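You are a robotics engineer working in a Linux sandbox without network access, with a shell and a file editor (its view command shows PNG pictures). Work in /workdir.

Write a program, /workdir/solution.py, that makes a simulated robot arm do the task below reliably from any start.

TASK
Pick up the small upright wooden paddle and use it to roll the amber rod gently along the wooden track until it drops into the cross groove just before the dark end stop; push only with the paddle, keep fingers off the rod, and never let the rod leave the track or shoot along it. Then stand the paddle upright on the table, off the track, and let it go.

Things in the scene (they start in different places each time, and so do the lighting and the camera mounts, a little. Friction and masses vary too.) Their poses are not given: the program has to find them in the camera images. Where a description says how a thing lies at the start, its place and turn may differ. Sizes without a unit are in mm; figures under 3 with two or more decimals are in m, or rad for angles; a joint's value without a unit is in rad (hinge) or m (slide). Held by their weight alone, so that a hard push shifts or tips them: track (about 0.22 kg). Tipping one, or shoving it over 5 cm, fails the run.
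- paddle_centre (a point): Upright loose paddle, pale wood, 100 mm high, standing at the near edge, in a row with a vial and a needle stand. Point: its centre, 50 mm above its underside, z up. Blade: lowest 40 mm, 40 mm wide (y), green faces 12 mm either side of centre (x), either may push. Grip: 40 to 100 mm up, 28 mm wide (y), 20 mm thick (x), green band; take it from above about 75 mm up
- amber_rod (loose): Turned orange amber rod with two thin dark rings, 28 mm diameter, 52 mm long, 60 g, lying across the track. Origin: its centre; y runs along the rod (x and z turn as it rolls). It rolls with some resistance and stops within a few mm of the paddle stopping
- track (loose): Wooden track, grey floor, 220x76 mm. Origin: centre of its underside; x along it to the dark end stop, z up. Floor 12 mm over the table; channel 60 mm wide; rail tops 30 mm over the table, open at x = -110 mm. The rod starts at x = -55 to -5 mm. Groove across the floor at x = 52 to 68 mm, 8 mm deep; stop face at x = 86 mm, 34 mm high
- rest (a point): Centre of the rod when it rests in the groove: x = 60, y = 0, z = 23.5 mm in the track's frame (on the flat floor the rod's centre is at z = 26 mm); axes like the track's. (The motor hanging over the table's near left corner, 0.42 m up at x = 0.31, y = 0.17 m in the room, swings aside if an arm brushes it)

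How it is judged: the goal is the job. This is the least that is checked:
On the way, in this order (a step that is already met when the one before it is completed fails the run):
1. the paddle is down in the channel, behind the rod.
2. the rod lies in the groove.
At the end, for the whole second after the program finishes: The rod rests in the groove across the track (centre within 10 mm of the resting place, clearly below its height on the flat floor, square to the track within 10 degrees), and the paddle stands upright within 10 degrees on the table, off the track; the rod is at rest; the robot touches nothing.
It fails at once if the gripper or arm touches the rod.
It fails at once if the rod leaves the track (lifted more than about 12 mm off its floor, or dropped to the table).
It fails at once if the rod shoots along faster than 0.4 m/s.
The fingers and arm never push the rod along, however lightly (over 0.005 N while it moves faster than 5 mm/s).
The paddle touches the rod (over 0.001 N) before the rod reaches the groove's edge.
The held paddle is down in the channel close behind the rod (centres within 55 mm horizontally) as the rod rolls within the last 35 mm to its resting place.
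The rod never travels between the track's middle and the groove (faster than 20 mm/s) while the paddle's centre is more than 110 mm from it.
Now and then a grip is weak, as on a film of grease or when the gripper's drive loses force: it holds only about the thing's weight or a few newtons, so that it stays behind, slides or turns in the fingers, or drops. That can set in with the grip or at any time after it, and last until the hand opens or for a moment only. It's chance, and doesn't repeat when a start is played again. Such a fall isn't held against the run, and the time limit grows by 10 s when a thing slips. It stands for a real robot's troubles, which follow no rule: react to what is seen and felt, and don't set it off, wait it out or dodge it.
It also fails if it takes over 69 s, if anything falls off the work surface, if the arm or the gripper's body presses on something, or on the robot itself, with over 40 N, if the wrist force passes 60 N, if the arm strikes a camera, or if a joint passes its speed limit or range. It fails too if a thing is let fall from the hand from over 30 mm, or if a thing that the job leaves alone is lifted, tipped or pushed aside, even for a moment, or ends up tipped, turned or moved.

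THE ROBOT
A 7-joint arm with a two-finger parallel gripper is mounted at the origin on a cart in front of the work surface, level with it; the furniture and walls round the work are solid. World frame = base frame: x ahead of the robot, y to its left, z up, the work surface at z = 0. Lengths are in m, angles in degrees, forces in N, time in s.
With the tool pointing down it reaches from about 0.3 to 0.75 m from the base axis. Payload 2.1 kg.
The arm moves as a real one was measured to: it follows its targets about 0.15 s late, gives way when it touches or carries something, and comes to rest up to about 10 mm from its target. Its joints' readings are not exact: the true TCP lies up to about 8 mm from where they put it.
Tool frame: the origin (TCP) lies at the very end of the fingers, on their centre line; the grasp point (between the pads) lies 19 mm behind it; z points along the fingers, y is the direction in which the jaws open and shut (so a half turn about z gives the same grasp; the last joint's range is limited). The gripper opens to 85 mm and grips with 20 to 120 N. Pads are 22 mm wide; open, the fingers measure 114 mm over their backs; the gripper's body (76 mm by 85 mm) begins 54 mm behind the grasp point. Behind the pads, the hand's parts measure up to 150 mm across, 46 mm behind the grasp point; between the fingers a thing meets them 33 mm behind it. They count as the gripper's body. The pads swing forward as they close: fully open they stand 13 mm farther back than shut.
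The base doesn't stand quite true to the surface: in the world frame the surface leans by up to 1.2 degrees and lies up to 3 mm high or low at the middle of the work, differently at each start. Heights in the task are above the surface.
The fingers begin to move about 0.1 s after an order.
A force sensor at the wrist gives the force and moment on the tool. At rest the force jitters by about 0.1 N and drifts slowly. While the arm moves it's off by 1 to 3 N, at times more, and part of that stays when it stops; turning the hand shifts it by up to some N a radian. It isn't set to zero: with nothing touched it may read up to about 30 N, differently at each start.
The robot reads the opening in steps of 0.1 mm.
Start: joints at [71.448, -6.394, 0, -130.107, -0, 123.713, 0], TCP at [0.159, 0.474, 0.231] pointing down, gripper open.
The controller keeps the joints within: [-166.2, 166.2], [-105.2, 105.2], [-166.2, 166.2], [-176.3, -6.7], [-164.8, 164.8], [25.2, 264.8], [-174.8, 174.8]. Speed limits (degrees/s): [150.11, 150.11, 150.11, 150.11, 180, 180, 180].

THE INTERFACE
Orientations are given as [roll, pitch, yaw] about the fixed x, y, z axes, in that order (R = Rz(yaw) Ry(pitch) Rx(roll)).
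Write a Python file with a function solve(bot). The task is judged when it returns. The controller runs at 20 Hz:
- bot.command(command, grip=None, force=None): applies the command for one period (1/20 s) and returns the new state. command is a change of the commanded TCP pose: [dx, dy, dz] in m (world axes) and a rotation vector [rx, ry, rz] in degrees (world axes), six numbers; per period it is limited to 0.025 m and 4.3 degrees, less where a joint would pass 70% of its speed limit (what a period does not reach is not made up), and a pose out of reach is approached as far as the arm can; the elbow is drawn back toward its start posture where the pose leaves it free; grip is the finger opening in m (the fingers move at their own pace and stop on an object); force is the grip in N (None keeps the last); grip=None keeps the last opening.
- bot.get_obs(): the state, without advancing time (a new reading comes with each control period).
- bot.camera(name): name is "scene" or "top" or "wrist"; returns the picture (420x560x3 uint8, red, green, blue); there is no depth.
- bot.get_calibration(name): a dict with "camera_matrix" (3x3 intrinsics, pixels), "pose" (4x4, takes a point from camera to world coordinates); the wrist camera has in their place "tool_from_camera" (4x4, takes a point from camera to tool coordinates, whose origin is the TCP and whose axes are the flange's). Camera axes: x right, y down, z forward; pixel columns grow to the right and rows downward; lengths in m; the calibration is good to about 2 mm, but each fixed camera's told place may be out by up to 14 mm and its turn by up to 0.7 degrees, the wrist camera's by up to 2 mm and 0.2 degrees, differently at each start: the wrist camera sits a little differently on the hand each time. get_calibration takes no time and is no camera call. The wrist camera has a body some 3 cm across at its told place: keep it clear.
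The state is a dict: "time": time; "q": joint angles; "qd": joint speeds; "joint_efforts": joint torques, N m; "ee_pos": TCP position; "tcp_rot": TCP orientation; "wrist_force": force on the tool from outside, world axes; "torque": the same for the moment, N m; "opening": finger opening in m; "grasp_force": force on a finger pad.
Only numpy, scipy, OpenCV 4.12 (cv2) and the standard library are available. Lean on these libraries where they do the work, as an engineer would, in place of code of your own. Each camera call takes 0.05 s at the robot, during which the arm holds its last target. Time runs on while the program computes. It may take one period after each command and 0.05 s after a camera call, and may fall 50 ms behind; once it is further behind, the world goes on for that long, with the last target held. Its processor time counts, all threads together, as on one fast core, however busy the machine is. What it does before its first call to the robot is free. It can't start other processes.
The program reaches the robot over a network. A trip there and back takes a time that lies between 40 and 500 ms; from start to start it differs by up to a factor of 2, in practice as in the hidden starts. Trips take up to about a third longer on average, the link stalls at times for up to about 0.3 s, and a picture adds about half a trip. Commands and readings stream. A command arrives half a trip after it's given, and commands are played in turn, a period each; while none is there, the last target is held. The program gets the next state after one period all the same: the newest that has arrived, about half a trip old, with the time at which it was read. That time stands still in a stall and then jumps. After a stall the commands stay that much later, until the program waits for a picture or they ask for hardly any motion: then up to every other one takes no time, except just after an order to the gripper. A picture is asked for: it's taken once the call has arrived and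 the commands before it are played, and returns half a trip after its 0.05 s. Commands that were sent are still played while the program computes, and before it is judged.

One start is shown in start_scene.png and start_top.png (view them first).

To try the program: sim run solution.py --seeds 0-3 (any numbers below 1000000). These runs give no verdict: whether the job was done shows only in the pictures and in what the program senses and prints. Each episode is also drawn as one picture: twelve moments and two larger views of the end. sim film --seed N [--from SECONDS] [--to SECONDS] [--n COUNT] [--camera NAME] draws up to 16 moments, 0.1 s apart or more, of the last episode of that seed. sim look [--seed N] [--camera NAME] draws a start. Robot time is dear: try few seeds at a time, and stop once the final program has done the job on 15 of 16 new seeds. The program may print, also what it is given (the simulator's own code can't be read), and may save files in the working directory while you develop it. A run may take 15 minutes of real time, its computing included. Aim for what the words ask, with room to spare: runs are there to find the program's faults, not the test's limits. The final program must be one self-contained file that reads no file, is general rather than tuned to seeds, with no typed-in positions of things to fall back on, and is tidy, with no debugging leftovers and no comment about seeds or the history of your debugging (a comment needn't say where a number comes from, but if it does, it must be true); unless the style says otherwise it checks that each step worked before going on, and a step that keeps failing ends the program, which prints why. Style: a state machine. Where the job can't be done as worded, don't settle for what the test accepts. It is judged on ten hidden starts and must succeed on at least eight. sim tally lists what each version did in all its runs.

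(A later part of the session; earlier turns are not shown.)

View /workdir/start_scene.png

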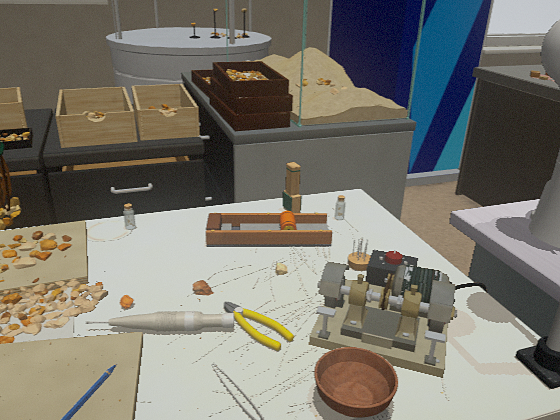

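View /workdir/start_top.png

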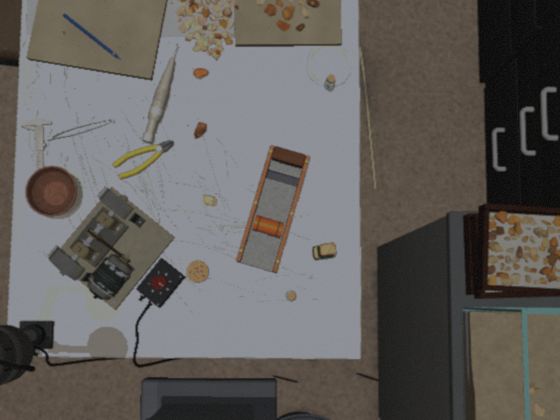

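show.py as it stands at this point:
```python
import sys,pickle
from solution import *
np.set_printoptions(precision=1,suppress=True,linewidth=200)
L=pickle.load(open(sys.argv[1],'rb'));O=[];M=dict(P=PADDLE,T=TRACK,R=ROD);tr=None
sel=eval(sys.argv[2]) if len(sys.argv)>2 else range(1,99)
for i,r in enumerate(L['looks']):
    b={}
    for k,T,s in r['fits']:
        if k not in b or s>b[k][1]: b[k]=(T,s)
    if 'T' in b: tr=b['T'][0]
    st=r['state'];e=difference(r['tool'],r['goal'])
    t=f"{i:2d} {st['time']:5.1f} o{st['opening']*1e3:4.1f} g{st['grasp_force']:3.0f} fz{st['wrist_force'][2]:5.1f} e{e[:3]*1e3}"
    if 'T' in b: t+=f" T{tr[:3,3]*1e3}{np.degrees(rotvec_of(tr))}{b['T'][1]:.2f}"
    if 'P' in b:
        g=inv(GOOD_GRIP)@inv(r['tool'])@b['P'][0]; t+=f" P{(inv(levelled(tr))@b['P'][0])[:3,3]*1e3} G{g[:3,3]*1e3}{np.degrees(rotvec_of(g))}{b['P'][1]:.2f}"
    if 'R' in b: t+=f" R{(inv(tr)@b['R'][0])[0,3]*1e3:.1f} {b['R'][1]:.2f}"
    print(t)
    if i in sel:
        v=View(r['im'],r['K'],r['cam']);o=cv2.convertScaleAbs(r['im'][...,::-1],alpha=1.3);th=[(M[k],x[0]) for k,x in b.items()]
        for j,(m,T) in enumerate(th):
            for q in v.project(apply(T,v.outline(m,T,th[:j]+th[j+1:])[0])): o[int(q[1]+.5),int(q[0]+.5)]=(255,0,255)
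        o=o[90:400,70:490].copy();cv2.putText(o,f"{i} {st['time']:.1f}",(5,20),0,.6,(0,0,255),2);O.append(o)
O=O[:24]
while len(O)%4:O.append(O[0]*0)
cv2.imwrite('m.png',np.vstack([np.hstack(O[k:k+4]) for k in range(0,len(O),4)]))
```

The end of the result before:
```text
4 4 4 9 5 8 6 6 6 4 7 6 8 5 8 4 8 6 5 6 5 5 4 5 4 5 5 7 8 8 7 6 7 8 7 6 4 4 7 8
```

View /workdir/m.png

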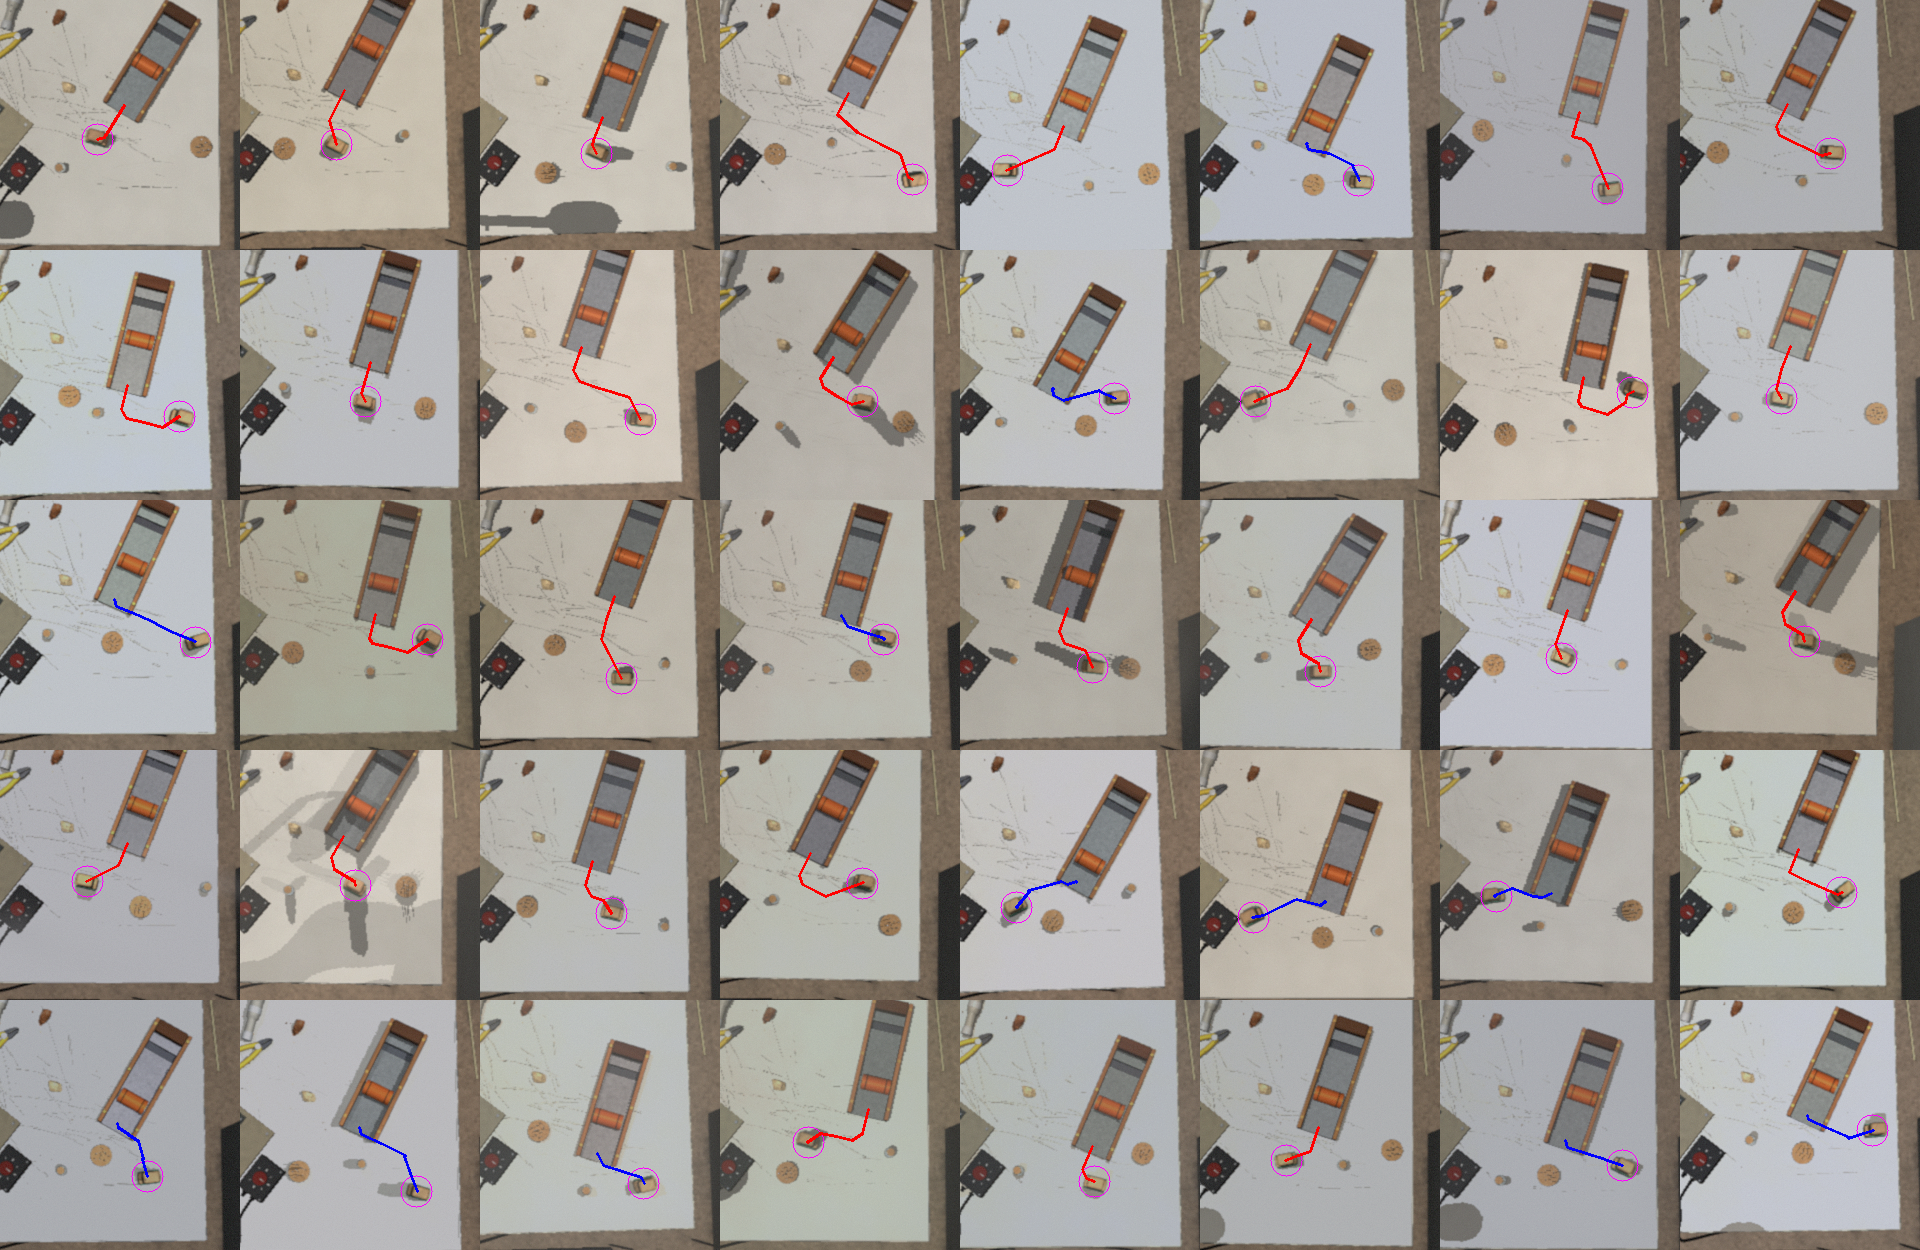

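```bash
cd /workdir; cat solution.py rec.py > dev.py; sim run dev.py --seeds 0; python3 show.py $(ls -t d/r_*|head -1)
```

View /workdir/m.png

```text
seed 0: ran (62.39 s, 0.9 s of it while the program computed)
  peaks (forces smoothed over 0.04 s; joint_speed as a share of its limit): {'wrist_N': 9.7, 'joint_speed': 0.6}
  printed:
      0.0 s  survey
      0.1 s  swing_in
      4.7 s  locate_track
      5.3 s  locate_paddle
      7.1 s  grasp
     11.7 s  carry_in
     16.7 s  push
     18.5 s    paddle at -95.8 mm, rod at -12.5 mm
     20.5 s  push failed: the paddle slipped by 4 mm and 1 deg, gripped with 52 N
     20.5 s  stand_down
     22.1 s  refind_paddle
     24.1 s  grasp
     27.4 s  push
     29.1 s    paddle at -42.0 mm, rod at -13.7 mm
     31.1 s    paddle at 1.3 mm, rod at 38.7 mm
     33.0 s    paddle at 29.2 mm, rod at 59.8 mm
     33.0 s  carry_back
     41.2 s  carry_back failed: the paddle slipped by 4 mm and 2 deg, gripped with 49 N
     41.2 s  stand_down
     43.5 s  refind_paddle
     45.5 s  grasp
     49.5 s  carry_back
     51.1 s  carry_back failed: the paddle slipped by 3 mm and 3 deg, gripped with 7 N
     51.1 s  stand_down
     53.8 s  refind_paddle
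     55.8 s  refind_paddle failed: the paddle does not stand where it was let go
     55.8 s  refind_paddle
     57.0 s  refind_paddle failed: the paddle does not stand where it was let go
     57.0 s  refind_paddle
     58.3 s  refind_paddle failed: the paddle does not stand where it was let go
     58.3 s  refind_paddle
     59.6 s  refind_paddle failed: the paddle does not stand where it was let go
     59.6 s  refind_paddle
     60.9 s  refind_paddle failed: the paddle does not stand where it was let go
     60.9 s  giving up: the paddle does not stand where it was let go
    d/r_48317.pkl
seed 0 drawn, picture: /workdir/pics/film_3_0.png
1 run
 0   0.1 o85.4 g  0 fz-12.2 e[0. 0. 0.] T[ 615.4 -194.    -1.4][ -0.    0.  -31.7]0.94 P[-174.8    9.3    0. ] G[ 477.2 -438.7 -175.7][   0.     0.  -177.4]0.53
 1   5.3 o70.0 g  0 fz-12.4 e[ 1.8  0.6 -5.7] T[ 613.  -195.6    3.1][  0.4  -0.1 -31.9]0.93
 2   6.7 o70.0 g  0 fz-12.2 e[-1.1  3.2 -1.5] P[-174.1   10.7   -0.7] G[  6.4  -2.4 -74.1][-0.3 -1.5 -0.2]0.73
 3   9.1 o70.0 g  0 fz-12.1 e[ 2.1  0.7 -1. ] P[-174.8   12.5    0.5] G[-2.3  0.2  2.2][-0.4  0.1  0.2]0.72
 4  10.9 o70.0 g  0 fz-12.2 e[ 1.5 -0.8  0.7] P[-174.7   11.9    0.8] G[-2.1 -0.1 -0.5][ 0.1  0.1 -0.5]0.75
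 5  11.7 o19.4 g 49 fz-13.1 e[ 1.  -0.6  0.9] P[-174.4   11.6    2.9] G[-1.2 -0.5  1.6][ 1.1 -0.1 -0.4]0.71
 6  12.5 o19.4 g 49 fz-13.8 e[-0.2  0.2  1.3] T[ 613.8 -195.     4.5][  0.3  -0.  -31.3]0.94 P[-175.    12.2   16.1] G[-1.4 -0.9  2.8][ 1.6 -0.1 -0.9]0.75
 7  13.1 o19.4 g 49 fz-13.7 e[-3.9  1.5  5.5] P[-169.7   -0.9   18.8] G[-1.5 -1.3  4.6][ 2.4 -0.3 -0.8]0.73
 8  14.7 o19.4 g 49 fz-13.7 e[ 0.7 -1.8 -0.7] T[ 614.4 -194.9    4.5][  0.5  -0.1 -31.5]0.83 P[-140.7   -1.8   15.2] G[-1.3 -1.   3.5][ 1.9 -0.2 -0.9]0.69
 9  16.7 o19.4 g 49 fz -9.7 e[ 2.7 -0.2 -1.1] T[ 613.5 -194.4    4. ][  0.5  -0.2 -31.6]0.85 P[-93.5   1.8  14.3] G[-1.1 -0.4  1.5][ 1.1 -0.1 -0.4]0.78
10  18.5 o19.4 g 52 fz-13.6 e[-1.4  1.4  0.2] T[ 613.5 -194.4    3.9][  0.5  -0.2 -31.5]0.86 P[-95.8   1.6  14.2] G[-1.2  0.5 -1.7][ 1.6 -0.1 -0.2]0.74 R-12.5 0.95
11  20.5 o19.4 g 52 fz-13.7 e[ 0.8 -1.7  0.2] P[-41.9  -1.   16.6] G[-1.2  0.7 -2.2][ 1.4  0.  -0. ]0.73
12  20.9 o19.4 g 52 fz-13.7 e[ 0.8 -1.8  0. ] P[-41.9  -1.1  16.4] G[-1.2  0.7 -2.3][1.4 0.  0.1]0.67
13  24.1 o70.0 g  0 fz-12.5 e[-0.4 -4.4 -1.8] P[-43.9  -3.1  11.1] G[  0.4   1.6 -54.1][ 0.4  0.3 -0.9]0.72
14  26.3 o70.0 g  0 fz-12.3 e[ 0.3  0.5 -0.5] P[-44.7  -1.5  11.6] G[-0.8  0.6  0.9][-0.4 -0.1  0.1]0.72
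15  27.4 o19.4 g 49 fz-11.7 e[ 1.3  0.2 -0.7] P[-43.7  -1.6  12.6] G[-0.8  0.3  2.2][-0.1 -0.2 -0. ]0.73
16  29.1 o19.4 g 49 fz-13.5 e[ 2.6  0.1 -0.9] T[ 613.9 -194.6    4.2][  0.6  -0.3 -31.6]0.84 P[-42.    1.5  15.8] G[-1.   0.2  2.3][-0.1 -0.2  0.1]0.72 R-13.7 1.00
17  31.1 o19.4 g 49 fz-13.6 e[-0.9  0.8 -0.9] T[ 614.3 -194.5    3.2][  0.6  -0.2 -31.6]0.84 P[ 1.3 -0.1 17.1] G[-0.9  0.3  2.2][-0.1 -0.1  0.1]0.74 R38.7 0.88
18  33.0 o19.4 g 49 fz-13.4 e[-1.   0.4 -0.5] T[ 614.2 -194.2    2.8][  0.5  -0.3 -31.7]0.84 P[29.2 -0.5 16.9] G[-0.9  0.3  2.3][-0.1 -0.1  0.1]0.74 R59.8 1.00
19  35.0 o19.4 g 49 fz-13.5 e[-0.4  1.9  1.1] T[ 614.7 -194.4    3.7][  0.5  -0.3 -31.6]0.83 P[-14.2   1.6  17.2] G[-1.   0.2  2.3][-0.1 -0.1  0.2]0.63
20  37.0 o19.4 g 49 fz-13.5 e[-2.6  1.3  0.4] T[ 614.3 -194.7    4.1][  0.5  -0.3 -31.6]0.81 P[-57.5   0.3  17.2] G[-1.   0.2  2.4][-0.1 -0.1  0.2]0.66
21  39.0 o19.4 g 49 fz-13.6 e[-1.8 -0.5  1.1] T[ 613.4 -194.2    3.8][  0.4  -0.2 -31.5]0.87 P[-97.3  -1.6  19.6] G[-1.2 -0.1  3.7][ 0.5 -0.2 -0. ]0.71
22  41.2 o19.4 g 49 fz-13.5 e[-2.4 -0.2 -0.2] P[-143.9   -2.2   19.3] G[-1.3 -0.7  6.2][ 1.7 -0.4 -0.3]0.64
23  41.6 o19.4 g 49 fz-13.5 e[-2.4 -0.2 -0.1] P[-143.9   -2.5   20.7] G[-1.3 -1.   7.5][ 2.3 -0.5 -0.8]0.66
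24  45.5 o70.0 g  0 fz-12.1 e[-2.5 -1.6 -3.4] P[-142.2   -2.1   -0.8] G[  2.3   3.  -52.4][-0.1  0.2  0.2]0.67
25  47.0 o70.0 g  0 fz-12.2 e[ 2.  -0.9  0.4] P[-142.4   -0.4   -0.9] G[-2.6  1.3 -0.5][-0.1 -0.2  2.2]0.67
26  48.8 o70.0 g  0 fz-12.2 e[ 0.4  0.3 -0.5] P[-142.4   -0.3   -0.9] G[-0.2 -0.5  0.4][-0.1 -0.3  0.3]0.66
27  49.5 o19.4 g 49 fz-11.1 e[ 0.5  0.3 -0.4] P[-142.8   -0.8    0.8] G[-0.6 -1.   2. ][ 0.5 -0.3 -0.1]0.68
28  51.1 o20.0 g  7 fz-12.2 e[-0.4  1.2  4.5] P[-144.7   -2.1   15.6] G[-1.5 -3.5  0.3][-2.4 -0.2 -1.1]0.61
29  51.5 o20.0 g  8 fz-12.2 e[-0.4  1.1  4.5] P[-144.9   -2.5   15.4] G[-1.7 -3.8  0.1][-3.4  0.3 -1.6]0.61
30  55.8 o70.0 g  0 fz-12.2 e[10.  -0.4  8.9] P[-144.7   -3.    -0.2] G[-12.   -9.6 -63.6][-2.   1.6 -1.4]0.64
31  57.0 o70.0 g  0 fz-12.2 e[10.  -0.4  8.8] P[-144.8   -3.    -0.3] G[-11.9  -9.6 -63.6][-1.9  1.6 -1.3]0.64
32  58.3 o70.0 g  0 fz-12.1 e[10.  -0.3  8.9] P[-144.6   -2.9   -0.4] G[-11.8  -9.5 -63.8][-1.9  1.5 -1.2]0.63
33  59.6 o70.0 g  0 fz-12.1 e[10.  -0.3  8.9] P[-144.7   -2.9   -0.3] G[-11.9  -9.6 -63.7][-1.9  1.6 -1.2]0.64
34  60.9 o70.0 g  0 fz-12.2 e[10.  -0.3  8.9] P[-144.6   -2.9   -0.3] G[-11.8  -9.6 -63.7][-2.   1.5 -1.5]0.64
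```

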